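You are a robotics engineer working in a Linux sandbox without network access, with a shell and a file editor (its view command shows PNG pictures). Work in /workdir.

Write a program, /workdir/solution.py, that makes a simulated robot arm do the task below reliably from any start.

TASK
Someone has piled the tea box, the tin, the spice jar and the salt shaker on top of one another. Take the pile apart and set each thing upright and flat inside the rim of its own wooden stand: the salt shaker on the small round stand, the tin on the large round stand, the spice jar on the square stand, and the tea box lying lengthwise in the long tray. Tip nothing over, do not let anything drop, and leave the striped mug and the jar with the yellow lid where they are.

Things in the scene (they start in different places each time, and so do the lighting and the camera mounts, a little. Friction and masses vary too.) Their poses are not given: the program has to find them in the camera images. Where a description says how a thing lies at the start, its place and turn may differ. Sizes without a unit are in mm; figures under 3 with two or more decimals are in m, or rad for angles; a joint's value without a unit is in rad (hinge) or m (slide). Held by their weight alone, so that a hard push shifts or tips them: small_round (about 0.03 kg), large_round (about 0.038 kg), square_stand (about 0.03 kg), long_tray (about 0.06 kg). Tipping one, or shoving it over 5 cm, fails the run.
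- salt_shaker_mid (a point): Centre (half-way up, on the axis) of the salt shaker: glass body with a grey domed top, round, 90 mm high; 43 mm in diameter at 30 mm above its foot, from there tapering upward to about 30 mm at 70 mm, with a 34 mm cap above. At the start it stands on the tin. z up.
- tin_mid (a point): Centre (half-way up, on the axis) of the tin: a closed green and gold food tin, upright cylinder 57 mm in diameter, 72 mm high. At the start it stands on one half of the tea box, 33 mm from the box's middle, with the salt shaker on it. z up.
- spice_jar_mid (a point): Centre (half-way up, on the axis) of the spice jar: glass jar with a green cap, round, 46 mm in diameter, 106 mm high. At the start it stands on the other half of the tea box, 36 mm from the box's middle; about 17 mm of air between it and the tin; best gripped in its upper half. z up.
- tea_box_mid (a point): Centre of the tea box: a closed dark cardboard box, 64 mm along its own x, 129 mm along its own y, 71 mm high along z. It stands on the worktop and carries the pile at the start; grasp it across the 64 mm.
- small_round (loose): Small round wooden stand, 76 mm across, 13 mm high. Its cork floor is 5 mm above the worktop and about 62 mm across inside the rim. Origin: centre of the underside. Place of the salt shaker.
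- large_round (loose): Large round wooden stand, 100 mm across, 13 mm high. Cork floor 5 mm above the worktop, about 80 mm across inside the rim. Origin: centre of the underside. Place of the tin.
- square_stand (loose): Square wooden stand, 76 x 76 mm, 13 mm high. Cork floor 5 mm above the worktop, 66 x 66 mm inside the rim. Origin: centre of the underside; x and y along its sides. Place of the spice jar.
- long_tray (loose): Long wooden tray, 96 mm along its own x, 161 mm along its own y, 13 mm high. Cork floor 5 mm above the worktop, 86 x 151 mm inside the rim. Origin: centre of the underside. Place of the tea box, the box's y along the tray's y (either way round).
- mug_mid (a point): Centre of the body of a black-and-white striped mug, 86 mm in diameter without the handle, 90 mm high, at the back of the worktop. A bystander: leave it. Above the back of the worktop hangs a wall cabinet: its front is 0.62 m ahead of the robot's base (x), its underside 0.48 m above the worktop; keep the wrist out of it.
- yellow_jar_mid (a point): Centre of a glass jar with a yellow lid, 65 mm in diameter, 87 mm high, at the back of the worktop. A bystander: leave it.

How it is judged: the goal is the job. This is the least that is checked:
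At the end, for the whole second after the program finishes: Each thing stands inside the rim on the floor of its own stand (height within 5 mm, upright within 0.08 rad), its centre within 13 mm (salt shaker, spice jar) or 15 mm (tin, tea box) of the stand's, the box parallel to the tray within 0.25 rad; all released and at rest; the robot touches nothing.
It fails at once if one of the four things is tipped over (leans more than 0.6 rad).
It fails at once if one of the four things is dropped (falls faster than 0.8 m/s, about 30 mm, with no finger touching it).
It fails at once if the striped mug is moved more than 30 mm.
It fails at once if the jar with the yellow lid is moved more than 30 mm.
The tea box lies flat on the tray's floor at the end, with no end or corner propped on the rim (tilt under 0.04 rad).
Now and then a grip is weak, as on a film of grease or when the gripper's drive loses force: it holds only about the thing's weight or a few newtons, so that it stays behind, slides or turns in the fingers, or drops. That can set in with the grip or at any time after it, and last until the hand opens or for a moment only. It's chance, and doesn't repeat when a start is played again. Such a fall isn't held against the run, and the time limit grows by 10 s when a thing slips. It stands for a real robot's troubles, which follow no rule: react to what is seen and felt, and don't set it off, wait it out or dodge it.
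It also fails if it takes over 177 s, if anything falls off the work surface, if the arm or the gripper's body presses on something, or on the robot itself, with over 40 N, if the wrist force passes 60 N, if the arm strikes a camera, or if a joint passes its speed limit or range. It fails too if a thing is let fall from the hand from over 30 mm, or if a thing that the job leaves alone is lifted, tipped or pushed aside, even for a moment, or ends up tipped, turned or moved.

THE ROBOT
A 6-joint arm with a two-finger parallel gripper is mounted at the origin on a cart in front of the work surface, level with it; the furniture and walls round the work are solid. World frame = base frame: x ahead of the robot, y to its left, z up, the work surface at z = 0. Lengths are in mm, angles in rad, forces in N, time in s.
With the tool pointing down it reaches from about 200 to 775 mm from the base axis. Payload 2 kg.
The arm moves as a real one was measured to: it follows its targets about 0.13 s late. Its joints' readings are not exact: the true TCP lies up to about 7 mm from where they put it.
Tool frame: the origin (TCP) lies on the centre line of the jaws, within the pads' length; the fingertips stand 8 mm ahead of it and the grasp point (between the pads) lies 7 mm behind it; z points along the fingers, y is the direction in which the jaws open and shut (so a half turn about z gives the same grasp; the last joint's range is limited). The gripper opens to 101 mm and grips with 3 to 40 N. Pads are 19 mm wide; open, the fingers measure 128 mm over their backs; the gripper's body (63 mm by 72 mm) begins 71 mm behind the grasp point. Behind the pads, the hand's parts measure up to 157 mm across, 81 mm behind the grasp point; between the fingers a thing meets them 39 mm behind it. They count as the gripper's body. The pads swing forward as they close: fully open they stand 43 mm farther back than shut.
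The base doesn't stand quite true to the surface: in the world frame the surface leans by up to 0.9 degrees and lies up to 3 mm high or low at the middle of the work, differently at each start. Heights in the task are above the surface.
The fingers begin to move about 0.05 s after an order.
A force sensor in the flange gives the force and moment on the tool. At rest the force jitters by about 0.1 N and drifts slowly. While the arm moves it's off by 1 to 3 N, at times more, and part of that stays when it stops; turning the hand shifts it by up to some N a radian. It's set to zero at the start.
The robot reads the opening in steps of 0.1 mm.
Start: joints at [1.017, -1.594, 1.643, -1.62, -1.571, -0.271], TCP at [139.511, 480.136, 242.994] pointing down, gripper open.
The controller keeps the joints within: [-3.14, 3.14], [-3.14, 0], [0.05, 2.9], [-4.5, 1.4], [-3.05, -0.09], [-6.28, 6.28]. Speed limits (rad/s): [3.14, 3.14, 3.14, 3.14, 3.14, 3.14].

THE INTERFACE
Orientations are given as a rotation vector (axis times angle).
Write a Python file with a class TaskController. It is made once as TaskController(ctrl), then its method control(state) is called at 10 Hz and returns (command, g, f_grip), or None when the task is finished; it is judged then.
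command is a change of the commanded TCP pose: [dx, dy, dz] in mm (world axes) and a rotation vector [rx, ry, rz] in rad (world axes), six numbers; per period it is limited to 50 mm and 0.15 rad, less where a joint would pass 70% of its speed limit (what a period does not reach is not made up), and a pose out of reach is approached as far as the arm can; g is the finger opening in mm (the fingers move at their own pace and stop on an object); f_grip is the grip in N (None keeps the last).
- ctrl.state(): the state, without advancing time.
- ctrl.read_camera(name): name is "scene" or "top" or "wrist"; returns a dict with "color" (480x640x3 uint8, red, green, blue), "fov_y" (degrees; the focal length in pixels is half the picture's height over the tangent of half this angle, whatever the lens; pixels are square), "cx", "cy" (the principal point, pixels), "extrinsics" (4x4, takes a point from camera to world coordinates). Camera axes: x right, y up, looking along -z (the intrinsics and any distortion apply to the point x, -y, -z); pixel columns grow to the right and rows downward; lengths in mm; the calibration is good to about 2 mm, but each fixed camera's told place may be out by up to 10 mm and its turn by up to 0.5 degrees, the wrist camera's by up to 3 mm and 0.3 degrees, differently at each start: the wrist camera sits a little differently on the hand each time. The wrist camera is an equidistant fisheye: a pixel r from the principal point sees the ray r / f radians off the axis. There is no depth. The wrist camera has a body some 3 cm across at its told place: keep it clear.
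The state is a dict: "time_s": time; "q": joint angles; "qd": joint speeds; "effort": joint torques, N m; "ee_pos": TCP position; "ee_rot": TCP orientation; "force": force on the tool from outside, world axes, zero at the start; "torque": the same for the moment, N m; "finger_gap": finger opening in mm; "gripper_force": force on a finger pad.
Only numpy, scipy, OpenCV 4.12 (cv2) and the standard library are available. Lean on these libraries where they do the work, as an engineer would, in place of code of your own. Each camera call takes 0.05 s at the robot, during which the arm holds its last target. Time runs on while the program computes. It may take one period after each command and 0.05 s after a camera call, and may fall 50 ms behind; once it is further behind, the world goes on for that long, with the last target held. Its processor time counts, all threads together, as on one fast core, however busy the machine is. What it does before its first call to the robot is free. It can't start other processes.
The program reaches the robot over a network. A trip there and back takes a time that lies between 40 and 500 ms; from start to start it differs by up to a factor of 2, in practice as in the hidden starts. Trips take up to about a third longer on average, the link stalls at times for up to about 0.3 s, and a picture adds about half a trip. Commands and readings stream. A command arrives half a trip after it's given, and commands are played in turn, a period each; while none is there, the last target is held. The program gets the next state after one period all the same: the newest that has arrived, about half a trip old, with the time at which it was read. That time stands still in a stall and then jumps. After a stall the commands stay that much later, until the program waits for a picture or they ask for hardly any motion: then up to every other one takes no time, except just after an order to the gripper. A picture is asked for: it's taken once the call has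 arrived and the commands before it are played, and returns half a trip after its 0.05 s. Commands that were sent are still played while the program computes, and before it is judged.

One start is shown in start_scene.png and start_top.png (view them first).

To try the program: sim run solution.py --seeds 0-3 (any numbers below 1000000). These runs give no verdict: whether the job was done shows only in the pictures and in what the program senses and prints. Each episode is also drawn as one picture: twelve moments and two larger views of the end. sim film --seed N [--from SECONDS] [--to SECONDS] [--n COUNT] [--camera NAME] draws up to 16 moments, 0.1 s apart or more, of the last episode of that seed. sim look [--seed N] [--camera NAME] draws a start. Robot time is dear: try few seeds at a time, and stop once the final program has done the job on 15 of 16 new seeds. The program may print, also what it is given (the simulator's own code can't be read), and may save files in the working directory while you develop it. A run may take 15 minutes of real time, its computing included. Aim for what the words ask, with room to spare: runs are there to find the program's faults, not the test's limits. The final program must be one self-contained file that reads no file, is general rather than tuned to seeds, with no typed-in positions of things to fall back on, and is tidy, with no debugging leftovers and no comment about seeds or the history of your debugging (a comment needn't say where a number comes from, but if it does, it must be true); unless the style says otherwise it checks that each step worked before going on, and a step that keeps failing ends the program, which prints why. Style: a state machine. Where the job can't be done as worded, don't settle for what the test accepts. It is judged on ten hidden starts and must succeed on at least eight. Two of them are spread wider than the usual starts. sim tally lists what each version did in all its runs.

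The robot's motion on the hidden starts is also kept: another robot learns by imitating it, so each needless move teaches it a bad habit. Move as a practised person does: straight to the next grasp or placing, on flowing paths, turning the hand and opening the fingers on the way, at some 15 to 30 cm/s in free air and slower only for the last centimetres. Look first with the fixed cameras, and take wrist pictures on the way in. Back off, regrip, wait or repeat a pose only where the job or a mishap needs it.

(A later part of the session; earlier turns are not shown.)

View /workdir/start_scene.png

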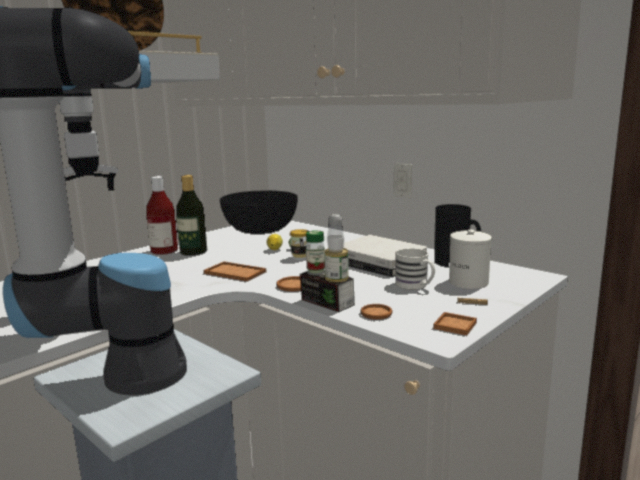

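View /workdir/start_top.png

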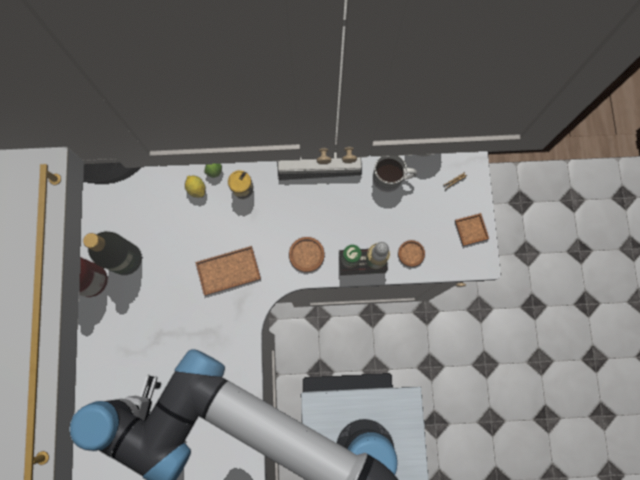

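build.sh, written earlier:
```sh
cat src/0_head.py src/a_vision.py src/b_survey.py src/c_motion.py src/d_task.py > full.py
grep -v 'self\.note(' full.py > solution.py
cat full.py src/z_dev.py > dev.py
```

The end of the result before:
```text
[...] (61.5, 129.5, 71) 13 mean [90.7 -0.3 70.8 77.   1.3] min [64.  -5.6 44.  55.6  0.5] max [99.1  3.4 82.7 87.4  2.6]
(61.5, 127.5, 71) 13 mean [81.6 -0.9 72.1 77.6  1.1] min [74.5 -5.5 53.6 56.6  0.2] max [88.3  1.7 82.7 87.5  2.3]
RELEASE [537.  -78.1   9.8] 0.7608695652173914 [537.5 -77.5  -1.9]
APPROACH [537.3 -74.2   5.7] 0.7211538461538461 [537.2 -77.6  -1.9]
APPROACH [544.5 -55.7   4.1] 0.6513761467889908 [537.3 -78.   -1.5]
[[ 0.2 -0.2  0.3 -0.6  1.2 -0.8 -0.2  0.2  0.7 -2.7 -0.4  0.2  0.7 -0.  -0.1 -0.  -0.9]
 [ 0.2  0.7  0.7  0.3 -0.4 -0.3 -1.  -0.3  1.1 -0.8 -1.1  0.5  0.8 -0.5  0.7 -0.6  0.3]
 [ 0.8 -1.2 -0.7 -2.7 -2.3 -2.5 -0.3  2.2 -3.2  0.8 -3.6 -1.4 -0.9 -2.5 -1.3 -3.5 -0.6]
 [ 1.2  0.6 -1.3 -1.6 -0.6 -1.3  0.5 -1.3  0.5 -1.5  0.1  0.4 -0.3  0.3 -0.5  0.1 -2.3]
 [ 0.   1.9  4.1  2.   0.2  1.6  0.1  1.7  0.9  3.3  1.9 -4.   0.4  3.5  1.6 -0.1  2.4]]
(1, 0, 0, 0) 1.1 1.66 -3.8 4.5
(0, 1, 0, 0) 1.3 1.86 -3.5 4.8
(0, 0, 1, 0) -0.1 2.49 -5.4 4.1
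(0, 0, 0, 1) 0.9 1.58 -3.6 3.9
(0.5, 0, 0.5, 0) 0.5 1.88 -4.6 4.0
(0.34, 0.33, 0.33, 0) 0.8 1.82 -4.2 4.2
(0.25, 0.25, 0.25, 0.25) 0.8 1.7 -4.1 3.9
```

```bash
cd /workdir && cat build.sh && cat src/0_head.py src/a_vision.py
```

```bash
cd /workdir && cat src/b_survey.py src/c_motion.py
```

```bash
cd /workdir && cat src/d_task.py src/z_dev.py; sim tally
```

```text
cat src/0_head.py src/a_vision.py src/b_survey.py src/c_motion.py src/d_task.py > full.py
grep -v 'self\.note(' full.py > solution.py
cat full.py src/z_dev.py > dev.py
"""Take a pile of four things apart and stand each on its own wooden stand.

The top camera gives an overview. On the way in to each grasp and each placing, a wrist picture
corrects the aim: the edges of the known shapes are fitted to it. A thing is lowered until its stand
is felt, and is checked in a picture as the fingers open. One that slips away is found and taken again.

Lengths are in mm, angles in rad, forces in N, times in s.
"""
from collections import deque
from dataclasses import dataclass
from enum import Enum, auto

import cv2
import numpy as np
from scipy.interpolate import BSpline
from scipy.optimize import linear_sum_assignment
from scipy.spatial.transform import Rotation

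cv2.setNumThreads(1)

UP = np.array([0.0, 0.0, 1.0])


def heading(angle):
    """Level unit vector(s) at the given angle from the x axis."""
    return np.stack([np.cos(angle), np.sin(angle), np.zeros_like(angle)], -1)


def turned(yaw):
    """Rotation matrix of a turn about the vertical."""
    return Rotation.from_rotvec(yaw * UP).as_matrix()


def wrap(angle, period=2 * np.pi):
    return (angle + period / 2) % period - period / 2


def smoothstep(u):
    u = np.clip(u, 0.0, 1.0)
    return u * u * (3 - 2 * u)


# ---------------------------------------------------------------- shapes

# What is known of an edge: nothing, or the colour that marks its inner side.
ANY, WARM, GREEN, DARK = range(4)
MIN_EDGE_POINTS = 20
SHAPE_ERROR = 1.0


class Lathe:
    """A round solid. Each row of the profile gives a height, the radius there, the cue of the
    side above it, and the cue of the circle there if that shows as a line (else None)."""

    def __init__(self, *profile):
        self.z, self.r, self.side_cues = np.array([row[:3] for row in profile], float).T
        self.circle_cues = [row[3] for row in profile]
        self.cue = profile[-1][2]
        self.height = self.z[-1]
        self.radius = self.r.max()

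    def distance(self, p):
        """Signed distance of points, in the solid's own frame, from its surface."""
        side = np.hypot(p[..., 0], p[..., 1]) - np.interp(p[..., 2], self.z, self.r)
        ends = np.abs(p[..., 2] - self.height / 2) - self.height / 2
        return np.hypot(np.maximum(side, 0), np.maximum(ends, 0)) + np.minimum(np.maximum(side, ends), 0)

    def footprint(self):
        return self.radius * heading(np.linspace(0, 2 * np.pi, 12, endpoint=False))

    def outline(self, eye):
        """Rows of edge point, tangent, outward direction and cue, as seen from eye."""
        slopes = np.diff(self.r) / np.diff(self.z)
        z = np.arange(1.0, self.height, 2.5)
        band = np.searchsorted(self.z, z) - 1
        r = np.interp(z, self.z, self.r)
        cosine = (r + slopes[band] * (eye[2] - z)) / (np.hypot(eye[0], eye[1]) + 1e-9)
        rows = []
        for sign in (-1, 1):
            out = heading(np.arctan2(eye[1], eye[0]) + sign * np.arccos(np.clip(cosine, -1, 1)))
            side = np.c_[out * r[:, None] + np.outer(z, UP), out * slopes[band, None] + UP, out, self.side_cues[band]]
            rows.append(side[np.abs(cosine) < 1])
        slopes = np.r_[1e6, slopes, -1e6]
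        for i, cue in enumerate(self.circle_cues):
            angle = np.linspace(0, 2 * np.pi, int(2.5 * self.r[i]), endpoint=False)
            out = heading(angle)
            below, above = (out @ eye - self.r[i] > k * (eye[2] - self.z[i]) for k in slopes[i:i + 2])
            circle = np.c_[out * self.r[i] + self.z[i] * UP, heading(angle + np.pi / 2), out,
                           np.full(len(out), self.side_cues[i] if cue is None else cue)]
            rows.append(circle[below != above if cue is None else below | above])
        return np.vstack(rows)


class Block:
    """A cuboid. It shows its silhouette and, if its ends are pale, the top edges of those."""

    def __init__(self, size, cue=ANY, pale_ends=False):
        self.half = np.array(size) / 2
        self.cue, self.pale_ends = cue, pale_ends
        self.height = size[2]
        self.radius = np.hypot(*self.half[:2])

    def distance(self, p):
        q = np.abs(p - self.half[2] * UP) - self.half
        return np.linalg.norm(np.maximum(q, 0), axis=-1) + np.minimum(q.max(-1), 0)

    def footprint(self):
        return np.array([(x, y, 0) for x in (-1, 0, 1) for y in (-1, -0.5, 0, 0.5, 1)]) * self.half

    def outline(self, eye):
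        centre, axes, rows = self.half[2] * UP, np.eye(3), []
        for i in range(3):
            along = np.arange(3 - self.half[i], self.half[i] - 2, 4.0)
            for a in (axes[i - 1], -axes[i - 1]):
                for b in (axes[i - 2], -axes[i - 2]):
                    middle = centre + (a + b) * self.half
                    faces_seen = int((eye - middle) @ a > 0) + int((eye - middle) @ b > 0)
                    pale = self.pale_ends and i == 0 and (eye - middle) @ b > 0
                    if faces_seen == 1 or (pale and a[2] > 0):
                        rest = np.r_[axes[i], a + b if faces_seen == 1 else b,
                                     ANY if pale and faces_seen == 1 else self.cue]
                        rows.append(np.c_[middle + np.outer(along, axes[i]), np.tile(rest, (len(along), 1))])
        return np.vstack(rows or [np.empty((0, 10))])


class Body:
    """A shape somewhere in the world; pos is the centre of its underside."""

    def __init__(self, shape, pos, rot=np.eye(3)):
        self.shape, self.pos, self.rot = shape, np.array(pos, float), rot

    def local(self, points):
        return (points - self.pos) @ self.rot

    def distance(self, points):
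        return self.shape.distance(self.local(points))

    def hides(self, points, eye, skin=1.0):
        """Which of the points lie behind this body, grown by skin, as seen from eye."""
        sight = eye - points
        sight /= np.linalg.norm(sight, axis=1, keepdims=True)
        reach = np.hypot(self.shape.radius, self.shape.height / 2)
        nearest = ((self.middle - points) * sight).sum(1)
        near = np.linalg.norm(points + nearest[:, None] * sight - self.middle, axis=1) < reach
        along = np.maximum(nearest[near, None] + np.linspace(-reach, reach, 25), 2.0)
        hidden = np.zeros(len(points), bool)
        hidden[near] = self.distance(points[near, None] + along[..., None] * sight[near, None]).min(1) < skin
        return hidden

    def shifted(self, shift):
        return Body(self.shape, self.pos + shift, self.rot)

    @property
    def yaw(self):
        return np.arctan2(self.rot[1, 0], self.rot[0, 0])

    @property
    def tall(self):
        return self.shape.height > 20

    @property
    def lean(self):
        return np.arccos(np.clip(self.rot[2, 2], -1, 1))

    @property
    def middle(self):
        return self.pos + self.rot[:, 2] * self.shape.height / 2


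def round_stand(radius):
    return Lathe((0, radius - 6, WARM, None), (9.5, radius, WARM, None), (12, radius, WARM, None),
                 (13, radius - 1.5, WARM, None))


SHAPES = {
    "salt shaker": Lathe((0, 19, ANY, None), (10, 21.5, ANY, None), (30, 21.5, ANY, None), (65.9, 15.5, ANY, None),
                         (66, 17.2, ANY, ANY), (76, 17.2, ANY, None), (80, 16.6, ANY, None), (83.3, 15, ANY, None),
                         (86.2, 12.4, ANY, None), (88.4, 9, ANY, None), (90, 3, ANY, None)),
    "spice jar": Lathe((0, 21, ANY, None), (4, 23, ANY, None), (86.5, 23, GREEN, GREEN), (104.5, 23, GREEN, None),
                       (106, 22.5, GREEN, ANY)),
    "tin": Lathe((0, 27, ANY, None), (3, 28.5, ANY, None), (66.5, 28.5, WARM, WARM), (72, 28.5, WARM, ANY)),
    "tea box": Block((60.5, 128.5, 71), DARK, pale_ends=True),
    "small round stand": round_stand(38),
    "large round stand": round_stand(50),
    "square stand": Block((76, 76, 13), WARM),
    "long tray": Block((96, 161, 13), WARM),
}


# ---------------------------------------------------------------- pictures

def qualities(rgb):
    """Warmth, greenness and brightness of white-balanced colours; shadows barely alter the first two."""
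    r, g, b = rgb[..., 0], rgb[..., 1], rgb[..., 2]
    total = r + g + b
    return (r - b) / (total + 0.15), (g - np.maximum(r, b)) / (total + 0.15), total / 3


class Picture:
    """A calibrated camera picture, scaled so that the worktop is white."""

    def __init__(self, shot, fisheye=False):
        image = shot["color"]
        pixels = image[::8, ::8].reshape(-1, 3).astype(np.float32)
        brightness = pixels.sum(1)
        self.rgb = image / np.median(pixels[brightness >= np.percentile(brightness, 80)], axis=0)
        self.focal = image.shape[0] / 2 / np.tan(np.radians(shot["fov_y"]) / 2)
        self.centre = np.array([shot["cx"], shot["cy"]])
        self.axes = np.asarray(shot["extrinsics"])[:3, :3] * [1, -1, -1]
        self.eye = np.asarray(shot["extrinsics"])[:3, 3]
        self.fisheye = fisheye

    def project(self, points):
        p = (points - self.eye) @ self.axes
        off_axis = np.hypot(p[..., 0], p[..., 1]) + 1e-9
        scale = np.arctan2(off_axis, p[..., 2]) / off_axis if self.fisheye else 1 / p[..., 2]
        return self.centre + self.focal * p[..., :2] * scale[..., None]

    def sample(self, pixels):
        return cv2.remap(self.rgb, pixels.astype(np.float32), None, cv2.INTER_LINEAR,
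                         borderMode=cv2.BORDER_REPLICATE)

    def coloured(self, points, cue):
        """The share of the points that have the colour a cue stands for; for ANY, that is grey."""
        warmth, green, brightness = qualities(self.sample(self.project(points)[None]))
        return np.mean([(np.abs(warmth) < 0.06) & (green < 0.03), warmth > 0.04, green > 0.025,
                        (brightness < 0.55) & (warmth < 0.06)][cue])

    def contrast(self, pixels, reach, cues):
        """How much edges at pixels (edge by candidate) look as their cues say, from 0 to 1.

        reach leads from each edge, across it and outwards, to where colours are compared."""
        inner, outer = self.sample(pixels - reach[:, None]), self.sample(pixels + reach[:, None])
        (warm, green, bright), (warm_outside, green_outside, bright_outside) = qualities(inner), qualities(outer)
        level = bright + bright_outside + 0.3
        black = np.clip(3.5 - 5 * bright, 0, 1) * np.clip(2.5 - 20 * warm, 0, 1)
        step = np.choose(cues[:, None], [np.linalg.norm(inner - outer, axis=-1) / level, 1.5 * (warm - warm_outside),
                                         1.5 * (green - green_outside), black * (bright_outside - bright) / level])
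        step = np.maximum(step, 0) ** 2
        return step / (step + 0.07 ** 2)


class Edges:
    """The edges of a body that a picture should show, other bodies being in the way."""

    def __init__(self, picture, body, others):
        rows = body.shape.outline(body.local(picture.eye))
        points = rows[:, :3] @ body.rot.T + body.pos
        pixels = picture.project(points)
        seen = (np.abs(pixels - (320, 240)) < (312, 232)).all(1) & ~body.hides(points, picture.eye, skin=-0.5)
        # an edge that runs nearly along the line of sight shows too little of itself
        tangents, sight = rows[:, 3:6] @ body.rot.T, points - picture.eye
        seen &= np.abs((tangents * sight).sum(1)) < 0.96 * np.linalg.norm(tangents, axis=1) * np.linalg.norm(sight, axis=1)
        for other in others:
            seen[seen] = ~other.hides(points[seen], picture.eye)
        rows, self.points, self.pixels = rows[seen], points[seen], pixels[seen]
        self.cues = rows[:, 9].astype(int)
        flow = picture.project(self.points[:, None] + np.eye(3)) - self.pixels[:, None]
        tangent, outward = (np.einsum("ni,nij->nj", rows[:, k:k + 3] @ body.rot.T, flow) for k in (3, 6))
        normals = tangent[:, ::-1] * (1, -1) / (np.linalg.norm(tangent, axis=1, keepdims=True) + 1e-9)
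        self.normals = normals * np.sign((normals * outward).sum(1, keepdims=True))
        # pixels across the edge per mm along the world axes, and the slack in pixels for a shape's inexactness
        self.push = np.einsum("nij,nj->ni", flow, self.normals)
        self.slack = np.maximum(1.5, SHAPE_ERROR * np.linalg.norm(self.push, axis=1))


def search(picture, body, others, shifts, turns=np.eye(3)[None], pivot=np.zeros(3)):
    """The body after that one of the shifts, and turns about pivot, with which its edges match best, and how well."""
    edges = Edges(picture, body, others)
    if len(edges.points) < MIN_EDGE_POINTS:
        return body, 0.0
    some = slice(None, None, 1 + len(edges.points) // 90)
    points = pivot + np.einsum("tij,nj->nti", turns, edges.points[some] - pivot)
    pixels = picture.project((points[:, :, None] + shifts).reshape(len(points), -1, 3).astype(np.float32))
    score = picture.contrast(pixels, (edges.normals * (edges.slack + 0.5)[:, None])[some], edges.cues[some]).mean(0)
    turn, shift = divmod(np.argmax(score), len(shifts))
    return Body(body.shape, pivot + turns[turn] @ (body.pos - pivot) + shifts[shift], turns[turn] @ body.rot), score.max()


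def level_shifts(reach):
    steps = np.linspace(-reach, reach, 2 * min(reach, 14) + 1)
    shifts = np.stack(np.meshgrid(steps, steps, [0.0]), -1).reshape(-1, 3)
    return shifts[np.linalg.norm(shifts, axis=1) <= reach]


def refine(picture, bodies, others, freedom, windows=(8, 5, 3, 3)):
    """Move the bodies, as one rigid group, onto the nearest edges in the picture.

    freedom has a row (shift in mm, turn in rad about the group's middle) for each way the group may
    move, as long as that move is likely. Returns the moved bodies and the share of edges that agree."""
    pivot = np.mean([body.middle for body in bodies], axis=0)
    moved, agreement = np.zeros(len(freedom)), 0.0
    for window in windows:
        parts = [Edges(picture, body, others + [b for b in bodies if b is not body]) for body in bodies]
        points, pixels, normals, push, slack, cues = (
            np.concatenate([getattr(part, key) for part in parts])
            for key in ("points", "pixels", "normals", "push", "slack", "cues"))
        if len(points) < MIN_EDGE_POINTS:
            return bodies, 0.0
        offsets = np.arange(-window, window + 0.1, 0.5)
        line = pixels[:, None] + offsets[:, None] * normals[:, None]
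        gradient = np.linalg.norm(picture.sample(line + normals[:, None]) - picture.sample(line - normals[:, None]),
                                  axis=-1)
        gradient = cv2.blur(gradient, (3, 1))
        strength = picture.contrast(line, 2 * normals, cues)
        strength *= (gradient > np.roll(gradient, 1, 1)) & (gradient >= np.roll(gradient, -1, 1))
        strength *= gradient / (gradient + 0.04)
        strength[:, [0, -1]] = 0
        best = np.argmax(strength * np.exp(-(offsets / window) ** 2), axis=1)
        error, trust = offsets[best], strength[np.arange(len(best)), best]

        jacobian = np.c_[push, np.cross(points - pivot, push)] @ freedom.T
        step = np.zeros(len(freedom))
        for scale in (window, window / 2, window / 3, window / 3):
            weight = 0.25 * trust / (1 + ((error - jacobian @ step) / scale) ** 2) ** 2
            step = np.linalg.solve((jacobian.T * weight) @ jacobian + np.eye(len(freedom)),
                                   jacobian.T @ (weight * error) - moved)
        agreement = np.mean((trust > 0.15) & (np.abs(error - jacobian @ step) < slack))
        moved += step
        shift, turn = (step @ freedom)[:3], Rotation.from_rotvec((step @ freedom)[3:]).as_matrix()
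        bodies = [Body(b.shape, pivot + shift + turn @ (b.pos - pivot), turn @ b.rot) for b in bodies]
        pivot = pivot + shift
    return bodies, agreement


def fit(picture, body, others, reach, rise, fallen=False):
    """Find a standing body within reach of its believed place, its height being known to about rise.

    A fallen one may also have turned, or lean on a rim. Returns the body and its agreement."""
    square = isinstance(body.shape, Block)
    turns = np.array([turned(yaw) for yaw in (0.06 * np.arange(-4, 5) if fallen and square else [0.0])])
    freedom = np.diag([3, 3, rise, 0.05 * fallen, 0.05 * fallen, 0.1 * square])
    match, _ = search(picture, body, others, level_shifts(reach), turns, body.pos)
    (match,), agreement = refine(picture, [match], others, freedom)
    if agreement < 0.8:
        (near,), near_agreement = refine(picture, [body], others, freedom)
        if near_agreement > agreement:
            return near, near_agreement
    return match, agreement


def scan(picture, shape, spots, others):
    """The best match for an upright shape within a few centimetres of any of the spots, and its agreement."""
    yaws = np.radians(np.arange(0, 180, 12)) if isinstance(shape, Block) else [0.0]
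    shifts, top = level_shifts(36), shape.height * UP
    tall = [other for other in others if isinstance(other, Body) and other.tall]
    matches = []
    for spot in spots:
        if picture.coloured(spot + top + shifts, shape.cue) < 0.1:
            continue
        for yaw in yaws:
            body, score = search(picture, Body(shape, spot, turned(yaw)), others, shifts)
            lid = body.pos + top + 0.8 * shape.footprint() @ body.rot.T
            if picture.coloured(lid, shape.cue) > 0.6 and all(other.distance(body.middle) > 15 for other in tall):
                matches.append((score, body))
    best = None, 0.0
    for _, body in sorted(matches, key=lambda match: -match[0])[:6]:
        body, agreement = fit(picture, body, others, 10, 4, fallen=True)
        in_view = len(Edges(picture, body, others).points) / max(len(Edges(picture, body, []).points), 1)
        agreement *= min(1.0, in_view / 0.7)
        if agreement > best[1]:
            best = body, agreement
    return best
```

```text


# ---------------------------------------------------------------- the overview from the top camera

WORK_AREA = (200, 780, -520, 660)  # x from, x to, y from, y to: the worktop within reach


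def plan_view(picture, height, step):
    """The qualities of the picture on a level grid over the work area, and that grid."""
    x, y = np.meshgrid(np.arange(*WORK_AREA[:2], step), np.arange(*WORK_AREA[2:], step))
    grid = np.stack([x, y, np.full(x.shape, height)], -1)
    return picture.sample(picture.project(grid)), grid


def find_stands(picture):
    """The four stands, told apart by size and shape among the patches of the colour of cork."""
    step, wanted = 2.5, {"small round stand": (76, 76, 0.8), "large round stand": (100, 100, 0.8),
                         "square stand": (76, 76, 1.0), "long tray": (161, 96, 1.0)}
    rgb, grid = plan_view(picture, 8.0, step)
    rgb = cv2.GaussianBlur(rgb, (3, 3), 0)
    warmth, _, brightness = qualities(rgb)
    redness = (rgb[..., 0] - rgb[..., 1]) / np.maximum(rgb[..., 0] - rgb[..., 2], 0.01)
    mask = ((warmth > 0.075) & (redness > 0.15) & (brightness > 0.12)).astype(np.uint8)
    mask = cv2.morphologyEx(cv2.morphologyEx(mask, cv2.MORPH_CLOSE, np.ones((3, 3))), cv2.MORPH_OPEN, np.ones((5, 5)))
    places, looks = [], []
    for contour in cv2.findContours(mask, cv2.RETR_EXTERNAL, cv2.CHAIN_APPROX_NONE)[0]:
        area = cv2.contourArea(contour) * step ** 2
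        if area > 1800:
            centre, sides, angle = cv2.minAreaRect(contour)
            inside = cv2.drawContours(np.zeros_like(mask), [contour], 0, 1, -1) > 0
            places.append((np.r_[grid[0, 0, :2] + np.array(centre) * step, 0],
                           turned(np.radians(angle + 90 * (sides[0] > sides[1])))))
            looks.append([max(sides) * step, min(sides) * step, area / np.prod(sides) / step ** 2,
                          redness[inside].mean(), np.log(brightness[inside].mean())])
    if len(looks) < len(wanted):
        return None
    looks = np.array(looks)
    cork = looks[np.argmin(np.abs(looks[:, :2] - wanted["long tray"][:2]).sum(1)), 3:]
    misfit = np.array([(np.abs(looks - np.r_[size, cork]) / (10, 10, 0.1, 0.1, 0.4)).sum(1)
                       for size in wanted.values()])
    rows, columns = linear_sum_assignment(misfit)
    if misfit[rows, columns].max() > 7:
        return None
    return {name: Body(SHAPES[name], *places[column]) for name, column in zip(wanted, columns)}


def find_pile(picture):
    """The four piled things: the ring of the green cap, then the direction of tin and box from it."""
    box_top = SHAPES["tea box"].height
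    rgb, grid = plan_view(picture, box_top + SHAPES["spice jar"].height, 2.0)
    radius = 2 * np.hypot(*np.mgrid[-17:18, -17:18])
    ring, outside, inside = (radius > 16) & (radius < 23), (radius > 27) & (radius < 34), radius < 13
    kernel = ring / ring.sum() - outside / outside.sum() - 0.5 * inside / inside.sum()
    _, score, _, (column, row) = cv2.minMaxLoc(cv2.filter2D(np.clip(qualities(rgb)[1], 0, 0.1), -1, kernel))
    if score < 0.03:
        return None
    jar = grid[row, column] * (1, 1, 0)

    angles = np.radians(np.arange(0, 360, 3))
    along, across = heading(angles)[:, None], heading(angles + np.pi / 2)[:, None]

    def probe(a, b, height):
        return qualities(picture.sample(picture.project(jar + along * a[:, None] + across * b[:, None] + height * UP)))

    circle = 25 * heading(np.linspace(0, 2 * np.pi, 24, endpoint=False))
    gold = np.clip(10 * probe(69 + circle[:, 0], circle[:, 1], box_top + SHAPES["tin"].height)[0], 0, 1)
    dark = np.clip(2 - 2.5 * probe(np.tile(np.linspace(-22, 94, 12), 2), np.repeat([-27, 27], 12), box_top)[2], 0, 1)
    angle = angles[np.argmax(gold.mean(1) + dark.mean(1))]
    tin = jar + 69 * heading(angle) + box_top * UP
    return {"salt shaker": Body(SHAPES["salt shaker"], tin + SHAPES["tin"].height * UP),
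            "spice jar": Body(SHAPES["spice jar"], jar + box_top * UP),
            "tin": Body(SHAPES["tin"], tin),
            "tea box": Body(SHAPES["tea box"], jar + 36 * heading(angle), turned(angle - np.pi / 2))}


# ---------------------------------------------------------------- the hand and the room round it
#
# A hand pose is (x, y, z, yaw, lean x, lean y). Yaw is the side on which the wrist camera hangs;
# the lean is a level vector towards the side to which the wrist leans, as long as the angle.

PAD_LENGTH = 30.0
LINK_LENGTH, LINK_SHUT = 55.0, 0.058  # a finger link that swings 43 mm back over the full opening

# Furniture that overhangs the work, as (axis, where it begins on that axis, height of its underside):
# the wall cabinet, the knobs of its doors, and the shelf on the left wall.
OVERHANGS = ((0, 620.0, 480.0), (0, 590.0, 540.0), (1, 522.0, 565.0))
WRIST_MARGIN = 14.0


def orientation(poses):
    """Rotation matrices of hand poses."""
    lean = Rotation.from_rotvec(np.stack([-poses[..., 5], poses[..., 4], np.zeros_like(poses[..., 4])], -1))
    return (lean * Rotation.from_rotvec(poses[..., 3:4] * UP)).as_matrix() * (1, -1, -1)


def pose_of(position, matrix, near_yaw):
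    """The hand pose of a TCP position and rotation matrix, with its yaw near near_yaw."""
    back = -matrix[:, 2]
    lean = back[:2] / np.sinc(np.arccos(np.clip(back[2], -1, 1)) / np.pi)
    side = orientation(np.r_[position, 0, lean]).T @ matrix[:, 0]
    return np.r_[position, near_yaw + wrap(np.arctan2(-side[1], side[0]) - near_yaw), lean]


def fingertip(gap):
    """How far the fingertips stand ahead of the TCP at an opening."""
    swing = np.arcsin(np.sin(LINK_SHUT) + gap / 2 / LINK_LENGTH)
    return 8.0 - LINK_LENGTH * (np.cos(LINK_SHUT) - np.cos(swing))


def hand_balls(gap):
    """Fingers, gripper body, camera and wrist as rows of centre (tool frame) and radius."""
    tip, jaw = fingertip(gap), gap / 2
    finger = [(x, jaw + 7, tip - z, 7) for x in (-3, 3) for z in (6, 15, 24)]
    finger += [(0, jaw + 11, tip - 34, 11), (0, jaw + 14, tip - 50, 15), (0, jaw / 2 + 18, tip / 2 - 70, 17)]
    body = [(0, y, -110, 20) for y in (-18, 0, 18)] + [(0, 0, z, 42) for z in range(-150, -351, -40)]
    return np.array(finger + [(x, -y, z, r) for x, y, z, r in finger] + body + [(100, 8, -166, 22)], float)


class Hand:
    """The hand at one or more poses."""

    def __init__(self, poses, gap):
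        balls = hand_balls(gap)
        self.centres = poses[..., None, :3] + balls[:, :3] @ np.swapaxes(orientation(poses), -1, -2)
        self.radii = balls[:, 3]

    def clearance(self, bodies):
        """Least distance from the bodies, for each pose."""
        gaps = [(body.distance(self.centres) - self.radii).min(-1) for body in bodies]
        return np.min(gaps + [np.full(self.centres.shape[:-2], np.inf)], axis=0)

    def intrusion(self):
        """How far the wrist must draw back along x and along y to keep its margin from the furniture."""
        depth = np.zeros(self.centres.shape[:-2] + (2,))
        reach = self.radii + WRIST_MARGIN
        for axis, front, underside in OVERHANGS:
            below = np.maximum(underside - self.centres[..., 2], 0)
            over = self.centres[..., axis] + np.sqrt(np.maximum(reach ** 2 - below ** 2, 0)) - front
            depth[..., axis] = np.maximum(depth[..., axis], np.where(below < reach, over, 0).max(-1))
        return depth

    def hides(self, points, eye):
        sight, centres = points - eye, self.centres[:-1] - eye
        length = np.linalg.norm(sight, axis=1, keepdims=True)
        along = np.clip(sight / length @ centres.T, 0, length)
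        miss = (centres ** 2).sum(1) - 2 * along * (sight / length @ centres.T) + along ** 2
        return (miss < (self.radii[:-1] + 1) ** 2).any(1)


def pads(pose, gap):
    """The two finger pads as bodies."""
    shape, rot = Block((19, 12, PAD_LENGTH), DARK), orientation(pose)
    return [Body(shape, pose[:3] + rot @ (0, side * (gap / 2 + 6), fingertip(gap) - PAD_LENGTH), rot)
            for side in (-1, 1)]


def in_hand(body, pose):
    """The body in the tool frame of a hand pose."""
    rot = orientation(pose)
    return Body(body.shape, (body.pos - pose[:3]) @ rot, rot.T @ body.rot)


def in_world(held, pose):
    rot = orientation(pose)
    return Body(held.shape, pose[:3] + rot @ held.pos, rot @ held.rot)


def raised(pose, height):
    return pose + np.r_[height * UP, 0, 0, 0]


# ---------------------------------------------------------------- paths

PERIOD = 0.1
CRUISE, TURN_RATE, ACCELERATION = 290.0, 1.35, 750.0
POSE_SCALE = np.r_[1, 1, 1, np.full(3, CRUISE / TURN_RATE)]


def arch(start, end, rise, drop, height, rigid):
    """A flowing path: straight up by rise, over at the given TCP height, straight down by drop.

    The hand turns on the way; if rigid, its lean turns with it, so that a held thing stays upright."""
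    a, b = start[:3], end[:3]
    across = (b - a) * (1, 1, 0)
    span = np.linalg.norm(across) + 1e-9
    bend, round_off = across * min(0.3, 70 / span), min(25.0, 0.15 * span)
    halves = []
    for point, upright, inwards in ((a, rise, bend), (b, drop, -bend)):
        top = max(height - point[2], upright + round_off)
        side = [0 * UP, 0.4 * upright * UP, 0.8 * upright * UP, (upright + top) / 2 * UP, top * UP + inwards]
        halves.append(point + np.array(side if upright else np.outer([0, 0.5, 1], side[-1])))
    corners = np.vstack([halves[0], halves[1][::-1]])
    knots = np.r_[0, 0, 0, np.linspace(0, 1, len(corners) - 2), 1, 1, 1]
    points = BSpline(knots, corners, 3)(np.linspace(0, 1, 200))
    travelled = np.r_[0, np.cumsum(np.linalg.norm(np.diff(points, axis=0), axis=1))]
    share = np.clip((travelled - 0.8 * rise) / max(travelled[-1] - 0.8 * (rise + drop), 1e-6), 0, 1)
    share = np.cumsum(smoothstep(4 * share) * smoothstep(4 - 4 * share) * np.gradient(travelled) + 1e-9)[:, None]
    share = (share - share[0]) / (share[-1] - share[0])
    yaw = start[3] + share * (end[3] - start[3])
    spin = np.exp(1j * yaw * rigid)
    lean = spin * ((1 - share) * complex(*start[4:]) / spin[0] + share * complex(*end[4:]) / spin[-1])
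    return np.c_[points, yaw, lean.real, lean.imag]


def drawn_back(path, gap, first, last):
    """The path bowed away from the furniture where the wrist would come too near, but for its first and last mm."""
    travelled = np.r_[0, np.cumsum(np.linalg.norm(np.diff(path * POSE_SCALE, axis=0), axis=1))]
    need = Hand(path, gap).intrusion()
    spread = np.exp(-((travelled[:, None] - travelled) / 70) ** 2)
    bow = (spread[..., None] * need).max(1)
    free = smoothstep((travelled - first) / 40) * smoothstep((travelled[-1] - travelled - last) / 40)
    return path - np.c_[bow * free[:, None], np.zeros((len(path), 4))]


def timed(path, start_speed, end_speed, limit):
    """Where along the path (fractional indices) each period ends, going as briskly as limit allows."""
    steps = np.diff(path * POSE_SCALE, axis=0)
    lengths = np.maximum(np.linalg.norm(steps, axis=1), 1e-6)
    turning = np.linalg.norm(np.diff(steps / lengths[:, None], axis=0), axis=1) / (lengths[1:] + lengths[:-1]) * 2
    speed = np.minimum(limit, np.sqrt(1.5 * ACCELERATION / np.r_[1e-9, turning + 1e-9, 1e-9]))
    speed[0], speed[-1] = min(speed[0], start_speed), min(speed[-1], end_speed)
    travelled = np.r_[0, np.cumsum(lengths)]
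    speed = np.sqrt((speed ** 2 + 2 * ACCELERATION * np.abs(travelled[:, None] - travelled)).min(1))
    times = np.r_[0, np.cumsum(2 * lengths / (speed[1:] + speed[:-1] + 1e-9))]
    ticks = np.linspace(0, times[-1], max(int(np.ceil(times[-1] / PERIOD - 0.2)), 1) + 1)[1:]
    return np.interp(ticks, times, np.arange(len(path)))


def along(path, index):
    return np.stack([np.interp(index, np.arange(len(path)), column) for column in path.T], -1)


def bent(path, goal, straight):
    """The path led over to a corrected goal, all but the last straight mm taking part in the change."""
    remaining = np.linalg.norm(path[:, :3] - path[-1, :3], axis=1)
    share = smoothstep((remaining[0] - remaining) / max(remaining[0] - straight, 0.4 * remaining[0]))
    return path + share[:, None] * (goal - path[-1])


def easing(path, end, slowest):
    """A speed limit that falls to slowest over the last centimetres to (or first from) a pose."""
    return np.minimum(CRUISE, slowest + 5.0 * np.linalg.norm(path[:, :3] - end[:3], axis=1))
```

```text


# ---------------------------------------------------------------- the job

@dataclass(frozen=True)
class Job:
    thing: str
    stand: str
    width: float  # between the pads
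    depth: float  # of the fingertips below the top of the thing
    play: float  # between thing and rim


JOBS = (Job("salt shaker", "small round stand", 35.0, 36.0, 9.5),
        Job("spice jar", "square stand", 46.0, 40.0, 10.0),
        Job("tin", "large round stand", 57.0, 36.0, 11.5),
        Job("tea box", "long tray", 64.0, 33.0, 11.0))

STAND_FLOOR = 5.0
SPARE_OPENING, SQUEEZE = 22.0, 5.0  # beyond a thing's width when open, and short of it when gripping
CARRY_GRIP, LANDING_GRIP = 14.0, 5.0  # the light grip lets a thing slide up rather than be pressed down hard
TOUCH_FORCE, KNOCK_FORCE = 3.0, 12.0
CLEARANCE = 18.0
SAG = 22.0  # room under a carried thing, beyond the clearance, in case it slides in the fingers
LOOK_SPEED = 110.0
SEEN, SURE = 0.5, 0.66  # share of a shape's edges that must agree with a picture, near its place and elsewhere
MAX_TRIES = 5

# The camera hangs on the robot's side or the right side of the hand, away from the tall bottles.
YAWS = np.radians(np.arange(170, 291, 10))
TILTS = np.radians([0, 5, 10, 15, 20])

# Cluttered zones to keep out of: under the cabinet, as high as the mug, and under the shelf, as high as the bottles.
BACK = Body(Block((400, 2000, 90)), (815, 0, 0))
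LEFT = Body(Block((600, 300, 280)), (700, 720, 0))


class State(Enum):
    SURVEY = auto()
    APPROACH = auto()
    GRASP = auto()
    CARRY = auto()
    SET_DOWN = auto()
    RELEASE = auto()
    RECOVER = auto()
    SEARCH = auto()
    WITHDRAW = auto()
    DONE = auto()


class Mishap(Exception):
    """A step did not work, and the thing must be taken again."""


class Stop(Exception):
    """The job cannot go on."""


class TaskController:
    def __init__(self, ctrl):
        self.ctrl = ctrl
        self.steps = self.run()
        self.phase = State.SURVEY
        self.state = None
        self.vertical_forces = deque(maxlen=5)

        self.pose, self.stride = np.zeros(6), np.zeros(6)  # the commanded pose and its last change
        self.opening, self.grip = 100.0, CARRY_GRIP
        self.rise = 0.0  # how far the hand must go straight up to be clear of the thing between its fingers

        self.mount = None  # the wrist camera in the tool frame, as told
        self.mount_error = np.zeros(3)
        self.world = {}  # things and stands by name
        self.pile_seen = False  # by the wrist camera
        self.held = None  # the thing in the hand, in the tool frame
        self.missing = False  # whether the place of the thing in work is unknown
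        self.lost_at = None  # where the hand was when the thing was last missed
        self.landing = 0.0  # TCP height at which the held thing should touch its stand

        self.todo = list(JOBS)
        self.tries = 0

    def control(self, state):
        self.state = state
        target = next(self.steps, None)
        if target is None:
            return None
        self.vertical_forces.append(state["force"][2])
        turn = Rotation.from_matrix(orientation(target) @ orientation(self.pose).T).as_rotvec()
        self.stride, self.pose = target - self.pose, target
        return np.r_[self.stride[:3], turn], self.opening, self.grip

    def run(self):
        """The state machine: a state's handler yields a hand pose for each period and returns the next state."""
        handlers = {State.SURVEY: self.survey, State.APPROACH: self.approach, State.GRASP: self.grasp,
                    State.CARRY: self.carry, State.SET_DOWN: self.set_down, State.RELEASE: self.release,
                    State.RECOVER: self.recover, State.SEARCH: self.search_worktop, State.WITHDRAW: self.withdraw}
        try:
            while self.phase is not State.DONE:
                try:
                    self.phase = yield from handlers[self.phase]()
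                except Mishap as mishap:
                    print(f"{self.phase.name}: {mishap}.")
                    self.tries += 1
                    if self.tries >= MAX_TRIES:
                        raise Stop(f"{MAX_TRIES} tries with the {self.job.thing} have failed") from mishap
                    self.phase = State.RECOVER
            print("Done: all four things are in their stands.")
        except Stop as reason:
            print(f"Stopped: {reason}.")

    @property
    def job(self):
        return self.todo[0]

    def others(self, *names):
        return [body for name, body in self.world.items() if name not in names]

    # ------------------------------------------------------------ states

    def survey(self):
        """Find everything from above, moving the arm out of the view if something is missing."""
        self.pose = self.measured()
        self.calibrate_wrist_camera()
        for attempt in range(3):
            if attempt:
                yield from self.move(np.linspace(self.pose, self.pose + (-60, -30, 0, 0, 0, 0), 20))
            picture = Picture(self.ctrl.read_camera("top"))
            stands, pile = find_stands(picture), find_pile(picture)
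            if stands and pile:
                self.world = stands | pile
                return State.APPROACH
        raise Stop("the top camera does not show the pile and all four stands")

    def approach(self):
        """Bring the open fingers round the thing, correcting the aim by a picture on the way in."""
        job = self.job
        yaw, tilt = self.choose_grasp()
        self.note('grasp', job.thing, np.degrees([yaw, tilt]))
        look_distance = job.depth + (35 if self.pile_seen else 50)
        path = self.route(self.grasp_pose(yaw, tilt), self.rise, look_distance)
        picture, pose, rest = yield from self.travel(path, look_distance, 100)
        self.rise = 0.0
        blockers = [Hand(pose, self.opening)]
        if not self.pile_seen:
            self.locate_pile(picture, blockers)
        reach, rise = (30, 2) if self.tries else (14, 1)
        if not self.locate(picture, job.thing, blockers, reach, rise):
            self.missing = True
            raise Mishap(f"the {job.thing} is not where it was expected")
        body = self.world[job.thing]
        if isinstance(body.shape, Block):
            yaw += wrap(body.yaw - np.pi / 2 - yaw, np.pi)
        rest = bent(rest, self.grasp_pose(yaw, tilt), job.depth)
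        self.rise = job.depth + 5
        for pose in along(rest, timed(rest, LOOK_SPEED, 0, easing(rest, rest[-1], 40))):
            if self.pushed_up() > KNOCK_FORCE:
                raise Mishap(f"a finger has met something on the way down to the {job.thing}")
            yield pose
        return State.GRASP

    def grasp(self):
        """Close the fingers, and check that they stop at the thing's width and grip it."""
        job = self.job
        self.opening, self.grip = job.width - SQUEEZE, CARRY_GRIP
        firm = yield from self.wait_for(lambda: self.state["gripper_force"] > 0.5 * CARRY_GRIP)
        self.note('gap', self.state["finger_gap"], self.state["gripper_force"], self.pushed_up())
        if abs(self.state["finger_gap"] - job.width) > 3.5:
            raise Mishap(f"the fingers have not closed on the {job.thing}")
        if not firm:
            raise Mishap(f"the grip on the {job.thing} is weak")
        self.held = in_hand(self.world[job.thing], self.pose)
        return State.CARRY

    def carry(self):
        """Take the thing to just above its stand, checking both in a picture on the way down."""
        job = self.job
        yaw = self.choose_place()
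        path = self.route(self.place_pose(yaw), job.depth + 3, 55)
        picture, pose, rest = yield from self.travel(path, 65, 70)
        self.check_grip()
        self.check_hold(picture, pose)
        blockers = [Hand(pose, job.width), in_world(self.held, pose)]
        if not any(self.locate(picture, job.stand, blockers, reach, 4) for reach in (24, 45)):
            raise Stop(f"the {job.stand} is not to be seen under the {job.thing}")
        goal = self.place_pose(yaw)
        self.landing = goal[2]
        rest = bent(rest, raised(goal, 4), 20)
        for pose in along(rest, timed(rest, LOOK_SPEED, 15, easing(rest, rest[-1], 22))):
            self.check_grip()
            if self.pushed_up() > 2 * TOUCH_FORCE:
                break
            if pose[2] < self.landing + 14:
                self.grip = LANDING_GRIP
            yield pose
        return State.SET_DOWN

    def set_down(self):
        """Lower the last millimetres until the stand is felt to bear the thing."""
        unloaded, read_at, touches = np.median(self.vertical_forces), None, 0
        self.grip = LANDING_GRIP
        while self.pose[2] > self.landing - 7:
            self.check_grip()
            step = 0.0
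            if self.state["time_s"] != read_at:  # in a stall of the link, hold still
                read_at = self.state["time_s"]
                touches = touches + 1 if self.state["force"][2] > unloaded + TOUCH_FORCE else 0
                if touches >= (1 if self.state["ee_pos"][2] < self.landing + 5 else 3):
                    break
                if not touches:
                    step = 0.7 if abs(self.pose[2] - self.landing + 0.5) < 1.5 else 1.3
            yield raised(self.pose, -step)
        self.note('touch', self.state["ee_pos"][2] - self.landing, self.pose[2] - self.landing, self.state["force"][2] - unloaded)
        return State.RELEASE

    def release(self):
        """Let go, and see that the thing stands inside the rim."""
        job = self.job
        self.put_on_stand(in_world(self.held, self.measured()))
        self.opening, self.rise = job.width + SPARE_OPENING, job.depth + 5
        relieved = raised(self.pose, np.clip(self.state["ee_pos"][2] - self.pose[2], 0, 3))
        yield relieved
        yield relieved
        picture, pose = self.look()
        self.state = self.ctrl.state()
        if not (yield from self.wait_for(lambda: self.state["finger_gap"] > job.width + SPARE_OPENING / 3)):
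            raise Stop(f"the fingers do not let go of the {job.thing}")
        hand = Hand(pose, self.opening)
        self.locate(picture, job.stand, [hand], 5, 1)
        if not self.locate(picture, job.thing, [hand], 13, 1, needed=0.8 * SEEN):
            raise Mishap(f"the {job.thing} is not seen standing on the {job.stand}")
        thing, stand = self.world[job.thing], self.world[job.stand]
        offset = np.linalg.norm((thing.pos - stand.pos)[:2])
        if isinstance(thing.shape, Block):
            offset += abs(wrap(thing.yaw - stand.yaw, np.pi)) * thing.shape.half[1]
        if offset > job.play:
            raise Mishap(f"the {job.thing} is not inside the rim")
        print(f"The {job.thing} stands on the {job.stand}, {offset:.0f} mm off its middle.")
        self.todo.pop(0)
        self.tries, self.lost_at = 0, None
        return State.APPROACH if self.todo else State.WITHDRAW

    def recover(self):
        """After a mishap: open the hand, come to rest, and judge where the thing is likely to be."""
        job = self.job
        self.opening = job.width + SPARE_OPENING
        if self.held:
            lost = in_world(self.held, self.measured())
            self.note('lost at', lost.pos)
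            self.held, self.lost_at, self.rise = None, lost.pos, 0.0
            if np.linalg.norm((lost.pos - self.world[job.stand].pos)[:2]) < 30:
                self.put_on_stand(lost)
                self.rise = job.depth
            else:  # if it was missed soon after lifting, it has most likely stayed behind
                self.missing = np.linalg.norm((lost.pos - self.world[job.thing].pos)[:2]) > 120
        coasting = self.stride * (1, 1, self.stride[2] > 0, 1, 1, 1)
        for share in (0.6, 0.25):
            yield self.pose + share * coasting
        return State.SEARCH if self.missing else State.APPROACH

    def search_worktop(self):
        """Look for the thing from high above the place where it was lost."""
        job = self.job
        expected = self.world.pop(job.thing).pos
        centre = expected if self.lost_at is None else self.lost_at
        level = np.median([self.world[each.stand].pos[2] for each in JOBS]) + STAND_FLOOR / 2
        spots = [np.r_[centre[:2] + (x, y), level] for x in range(-100, 101, 50) for y in range(-100, 101, 50)]
        spots = [spot for spot in spots if BACK.distance(spot + 10 * UP) > 0]
        for yaw in (YAWS[3], YAWS[-3]):
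            view = np.r_[centre[:2], 230, yaw, 0, 0]
            view[:2] -= Hand(view, self.opening).intrusion()
            yield from self.move(self.route(view, self.rise, 0))
            self.rise = 0.0
            picture, pose = self.look()
            body, agreement = scan(picture, SHAPES[job.thing], spots, self.others() + [Hand(pose, self.opening)])
            self.note('scan', body and body.pos, body and np.degrees(body.lean), agreement)
            if agreement >= SURE:
                self.world[job.thing], self.missing = body, False
                return State.APPROACH
        raise Stop(f"the {job.thing} does not stand anywhere near where it was lost; it may have toppled")

    def withdraw(self):
        """Lift the hand clear of the last thing."""
        path = np.linspace(self.pose, raised(self.pose, self.rise + 10), 40)
        yield from self.move(drawn_back(path, self.opening, self.rise, -40))
        return State.DONE

    # ------------------------------------------------------------ sensing

    def measured(self):
        return pose_of(self.state["ee_pos"], Rotation.from_rotvec(self.state["ee_rot"]).as_matrix(), self.pose[3])

    def pushed_up(self):
        """How much harder the hand is pushed up than in the last half second."""
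        return self.state["force"][2] - np.median(self.vertical_forces)

    def check_grip(self):
        if self.held and self.state["finger_gap"] < self.opening + 1:
            raise Mishap(f"the {self.job.thing} has slipped from the fingers")

    def calibrate_wrist_camera(self):
        """See from the fingertips how far the camera sits from its told place."""
        picture = Picture(self.ctrl.read_camera("wrist"), fisheye=True)
        self.mount = in_hand(Body(None, picture.eye, picture.axes), self.pose)
        rot, told = orientation(self.pose), pads(self.pose, self.state["finger_gap"])
        freedom = np.c_[rot.T * [[3], [3], [1]], np.zeros((3, 3))]
        seen, agreement = refine(picture, told, [], freedom, windows=(14, 10, 6, 3))
        if agreement > 0.6 * SEEN:
            self.mount_error = np.clip((told[0].pos - seen[0].pos) @ rot, -4, 4)
        self.note('eye', self.mount_error, agreement)

    def look(self):
        """A wrist picture and the hand's pose at that moment."""
        picture = Picture(self.ctrl.read_camera("wrist"), fisheye=True)
        rot = picture.axes @ self.mount.rot.T
        pose = pose_of(picture.eye - rot @ self.mount.pos, rot, self.pose[3])
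        picture.eye = picture.eye + rot @ self.mount_error
        return picture, pose

    def locate(self, picture, name, blockers, reach, rise, needed=SEEN):
        """Look for a standing body within reach of its believed place, and correct that if it is seen."""
        others = [body for body in self.others(name, self.held and self.job.thing) if body.tall] + blockers
        fallen = self.tries > 0 and self.phase is State.APPROACH
        body, agreement = fit(picture, self.world[name], others, reach, rise, fallen)
        self.note('locate', name, body.pos, 'moved', body.pos - self.world[name].pos, np.degrees(body.yaw), agreement)
        if agreement >= needed:
            self.world[name] = body
        return agreement >= needed

    def locate_pile(self, picture, blockers):
        """Correct the overview by the pile's plainest parts; its error is much the same for all in it."""
        for name, reach, rise, followers in (("spice jar", 34, 8, list(self.world)), ("tin", 14, 1, ["salt shaker"]),
                                             ("tea box", 10, 0.5, [])):
            before = self.world[name].pos
            self.locate(picture, name, blockers, reach, rise)
            for other in followers:
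                if other != name:
                    self.world[other] = self.world[other].shifted(self.world[name].pos - before)
        self.pile_seen = True

    def check_hold(self, picture, pose):
        """See whether the held thing has slid or turned in the fingers, and if so take that into account."""
        hand, rot = [Hand(pose, self.job.width)], orientation(pose)
        expected = in_world(self.held, pose)
        between_pads = pose[:3] + rot[:, 2] * (fingertip(self.job.width) - PAD_LENGTH / 2)
        shifts = np.array([x * rot[:, 0] - z * UP for x in range(-6, 7, 2) for z in range(-2, 31, 2)])
        turns = Rotation.from_rotvec(np.outer(np.radians(np.arange(-27, 28, 4.5)), rot[:, 1])).as_matrix()
        freedom = np.array([np.r_[2 * rot[:, 0], 0, 0, 0], np.r_[rot[:, 1], 0, 0, 0], np.r_[2 * UP, 0, 0, 0],
                            np.r_[0, 0, 0, 0.03 * rot[:, 1]]])
        slipped, _ = search(picture, expected, hand, shifts, turns, between_pads)
        (slipped,), if_slipped = refine(picture, [slipped], hand, freedom, windows=(4, 3))
        _, if_not = refine(picture, [expected], hand, freedom * [[1], [1], [0.5], [0.3]], windows=(5, 3))
        far = np.linalg.norm(slipped.pos - expected.pos) > 4.5 or slipped.lean > 0.1
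        self.note('held same', if_not, 'moved', in_hand(slipped, pose).middle - self.held.middle, np.degrees(slipped.lean), if_slipped)
        if far and if_slipped > max(if_not + 0.12, 0.8 * SEEN):
            print(f"The {self.job.thing} has shifted in the fingers; allowing for it.")
            self.held = in_hand(slipped, pose)

    def put_on_stand(self, body):
        """Believe that the thing, let go as body, now stands upright on the floor of its stand."""
        floor = self.world[self.job.stand].pos[2] + STAND_FLOOR
        self.world[self.job.thing], self.held = Body(body.shape, np.r_[body.pos[:2], floor], turned(body.yaw)), None

    # ------------------------------------------------------------ planning

    def grasp_pose(self, yaw, tilt):
        """The hand pose for gripping the thing, the hand being tilted about the line between its pads."""
        body = self.world[self.job.thing]
        pose = np.r_[0, 0, 0, yaw, tilt * heading(yaw)[:2]]
        between_pads = body.pos + (body.shape.height - self.job.depth + PAD_LENGTH / 2) * body.rot[:, 2]
        pose[:3] = between_pads - orientation(pose)[:, 2] * (fingertip(self.job.width) - PAD_LENGTH / 2)
        return pose

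    def place_pose(self, yaw):
        """The hand pose, turned to about yaw, that stands the held thing upright in the middle of its stand."""
        held, stand = self.held, self.world[self.job.stand]
        if isinstance(held.shape, Block):
            yaw += wrap(stand.yaw - np.pi / 2 - yaw, np.pi)
        tilt = np.arctan2(-held.rot[0, 2], -held.rot[2, 2])
        pose = np.r_[0, 0, 0, yaw, tilt * heading(yaw)[:2]]
        foot = held.middle * (1, 0, 1) - held.rot[:, 2] * (1, 0, 1) * held.shape.height / 2
        pose[:3] = stand.pos + STAND_FLOOR * UP - orientation(pose) @ foot
        return pose

    def awkwardness(self, poses):
        """A cost for each of the poses: how near the neighbours come there, and the furniture above it."""
        opening = self.job.width + SPARE_OPENING
        near = Hand(poses, opening).clearance(self.others(self.job.thing) + [LEFT])
        intrusion = Hand(raised(poses, 60), opening).intrusion().sum(-1)
        return 0.15 * np.maximum(CLEARANCE - near, 0) + 0.08 * intrusion

    def choose_grasp(self):
        """Yaw and tilt of the hand that have room at the thing and at its stand, for the least turning."""
        body = self.world[self.job.thing]
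        if isinstance(body.shape, Block):
            return YAWS[-4] + wrap(body.yaw - np.pi / 2 - YAWS[-4], np.pi), 0.0
        options = [(yaw, tilt) for yaw in YAWS for tilt in TILTS]
        poses = np.array([self.grasp_pose(*option) for option in options])
        yaws, tilts = np.array(options).T
        cost = self.awkwardness(poses) + 0.4 * np.abs(yaws - self.pose[3]) + 2 * tilts
        poses[:, :3] += self.world[self.job.stand].pos + STAND_FLOOR * UP - body.pos
        return options[np.argmin(cost + self.awkwardness(poses))]

    def choose_place(self):
        if isinstance(self.held.shape, Block):
            return YAWS[-3]
        poses = np.array([self.place_pose(yaw) for yaw in YAWS])
        return YAWS[np.argmin(self.awkwardness(poses) + 0.4 * np.abs(YAWS - self.pose[3]))]

    def route(self, goal, rise, drop):
        """The lowest arch to goal on which the hand and what it holds pass clear of everything."""
        obstacles = [BACK, LEFT] + [body for body in self.others(self.held and self.job.thing) if body.tall]
        opening = self.job.width + (0 if self.held else SPARE_OPENING)
        least_lack, best = np.inf, None
        for height in min(self.pose[2] + rise, goal[2] + drop) + np.arange(0, 200, 15):
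            path = arch(self.pose, goal, rise, drop, height, rigid=bool(self.held))
            poses = path[::4]
            from_start, to_goal = (np.linalg.norm(poses[:, :2] - end[:2], axis=1) for end in (self.pose, goal))
            room = Hand(poses, opening).clearance(obstacles)
            if self.held:
                foot = self.held.shape.footprint() @ self.held.rot.T + self.held.pos
                points = poses[:, None, :3] + foot @ np.swapaxes(orientation(poses), 1, 2)
                points[..., 2] -= np.minimum(SAG, 0.6 * from_start)[:, None]
                room = np.min([room] + [body.distance(points).min(1) for body in obstacles], axis=0)
            # near its ends a path can have no more room than the ends themselves have
            wanted = np.minimum(min(room[0], 5) + 0.3 * from_start, min(room[-1], 5) + 0.3 * to_goal) - 3
            lack = (np.minimum(wanted, CLEARANCE) - room).max()
            if lack < least_lack - 1:
                least_lack, best = lack, path
            if lack <= 0:
                break
        straight = self.job.depth - 5
        self.note('route', least_lack, best[:, 2].max(), Hand(drawn_back(best, opening, min(rise, straight), min(drop, straight)), opening).intrusion().max(0))
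        return drawn_back(best, opening, min(rise, straight), min(drop, straight))

    # ------------------------------------------------------------ moving

    def wait_for(self, condition, patience=1.5):
        """Hold still until the condition is met; returns whether it was, within patience."""
        deadline = self.state["time_s"] + patience
        while not condition() and self.state["time_s"] < deadline:
            yield self.pose
        return condition()

    def move(self, path):
        yield from along(path, timed(path, 0, 0, easing(path, self.pose, 100)))

    def travel(self, path, look_distance, first_speed):
        """Run along a path, and take a wrist picture look_distance before its end.

        Returns the picture, the hand's pose in it, and the rest of the path."""
        start = self.pose
        remaining = np.linalg.norm(path[:, :3] - path[-1, :3], axis=1)
        view = np.flatnonzero(remaining >= min(look_distance, remaining.max()))[-1] + 1
        lead, rest = path[:view + 1], path[view:]
        for pose in along(lead, timed(lead, 0, LOOK_SPEED, easing(lead, start, first_speed))):
            self.check_grip()
            if not self.held and np.linalg.norm(pose[:3] - start[:3]) >= self.rise:
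                self.opening = self.job.width + SPARE_OPENING
            yield pose
        picture, pose = self.look()
        # the hand moves on while the picture is worked out
        onward = timed(rest, 0.7 * LOOK_SPEED, 0, 0.7 * LOOK_SPEED)[0]
        yield along(rest, onward)
        return picture, pose, along(rest, np.linspace(onward, len(rest) - 1, 60))


import pickle, hashlib, time as _time
_Base = TaskController
class _Spy:
    def __init__(s, c, o): s.c = c; s.o = o
    def state(s): return s.c.state()
    def read_camera(s, n):
        r = s.c.read_camera(n); o = s.o
        if o.f is None:
            h = hashlib.md5(r['color'].tobytes()).hexdigest()[:6]; print('log', h)
            o.f = open(f'/workdir/data/r_{h}.pkl', 'wb')
        w = lambda b: b and (b.pos, b.rot)
        pickle.dump(('pic', n, o.phase.name, r, {k: w(b) for k, b in o.world.items()}, w(o.held), o.todo and o.job.thing, o.state, o.mount_error), o.f); o.f.flush()
        return r
class TaskController(_Base):
    def __init__(s, c):
        s.f = None; s.cpu = []
        super().__init__(_Spy(c, s))
        np.set_printoptions(precision=1, suppress=True, linewidth=200)
    def note(s, *a):
        print(f"{s.state['time_s']:.1f}", *[round(float(x), 2) if isinstance(x, (float, np.floating)) else x for x in a])
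    def control(s, st):
        t = _time.process_time()
        r = super().control(st)
        s.cpu.append(_time.process_time() - t)
        pickle.dump(('tick', st, s.pose.copy(), s.opening, s.phase.name, r and r[2]), s.f); s.f.flush()
        if r is None: print('cpu', np.sort(s.cpu)[-6:] * 1000)
        return r
versions 1-2: 34 runs
version 3, tour.py: 6 runs, on seeds 0,17,20,23-25; peak wrist force 2 N, highest fall 0 mm, largest shift of a thing to be left alone 0 mm
version 4, dev.py: 1 runs, on seeds 0; peak wrist force 60 N, highest fall 0 mm, largest shift of a thing to be left alone 0 mm
version 5, dev.py: 2 runs, on seeds 0,20; peak wrist force 28 N, highest fall 0 mm, largest shift of a thing to be left alone 0 mm
version 6, dev.py: 3 runs, on seeds 1,3,14; peak wrist force 18 N, highest fall 0 mm, largest shift of a thing to be left alone 0 mm
version 7, drop.py: 2 runs, on seeds 2,4; peak wrist force 5 N, highest fall 577 mm, largest shift of a thing to be left alone 0 mm
version 8, drop.py: 2 runs, on seeds 5-6; peak wrist force 16 N, highest fall 779 mm, largest shift of a thing to be left alone 0 mm
version 9, drop.py: 2 runs, on seeds 7-8; peak wrist force 18 N, highest fall 868 mm, largest shift of a thing to be left alone 0 mm
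version 10, dev.py: 4 runs, on seeds 9-12; peak wrist force 19 N, highest fall 0 mm, largest shift of a thing to be left alone 0 mm
version 11, fake.py: 1 runs, on seeds 13; peak wrist force 13 N, highest fall 0 mm, largest shift of a thing to be left alone 0 mm
version 12, fake.py: 2 runs, on seeds 15-16; peak wrist force 15 N, highest fall 0 mm, largest shift of a thing to be left alone 0 mm
version 13, fake.py: 2 runs, on seeds 15-16; peak wrist force 15 N, highest fall 797 mm, largest shift of a thing to be left alone 0 mm
version 14, dev.py: 6 runs, on seeds 17,20-21,23,25-26; peak wrist force 16 N, highest fall 0 mm, largest shift of a thing to be left alone 0 mm
The program as it stands hasn't run.
```

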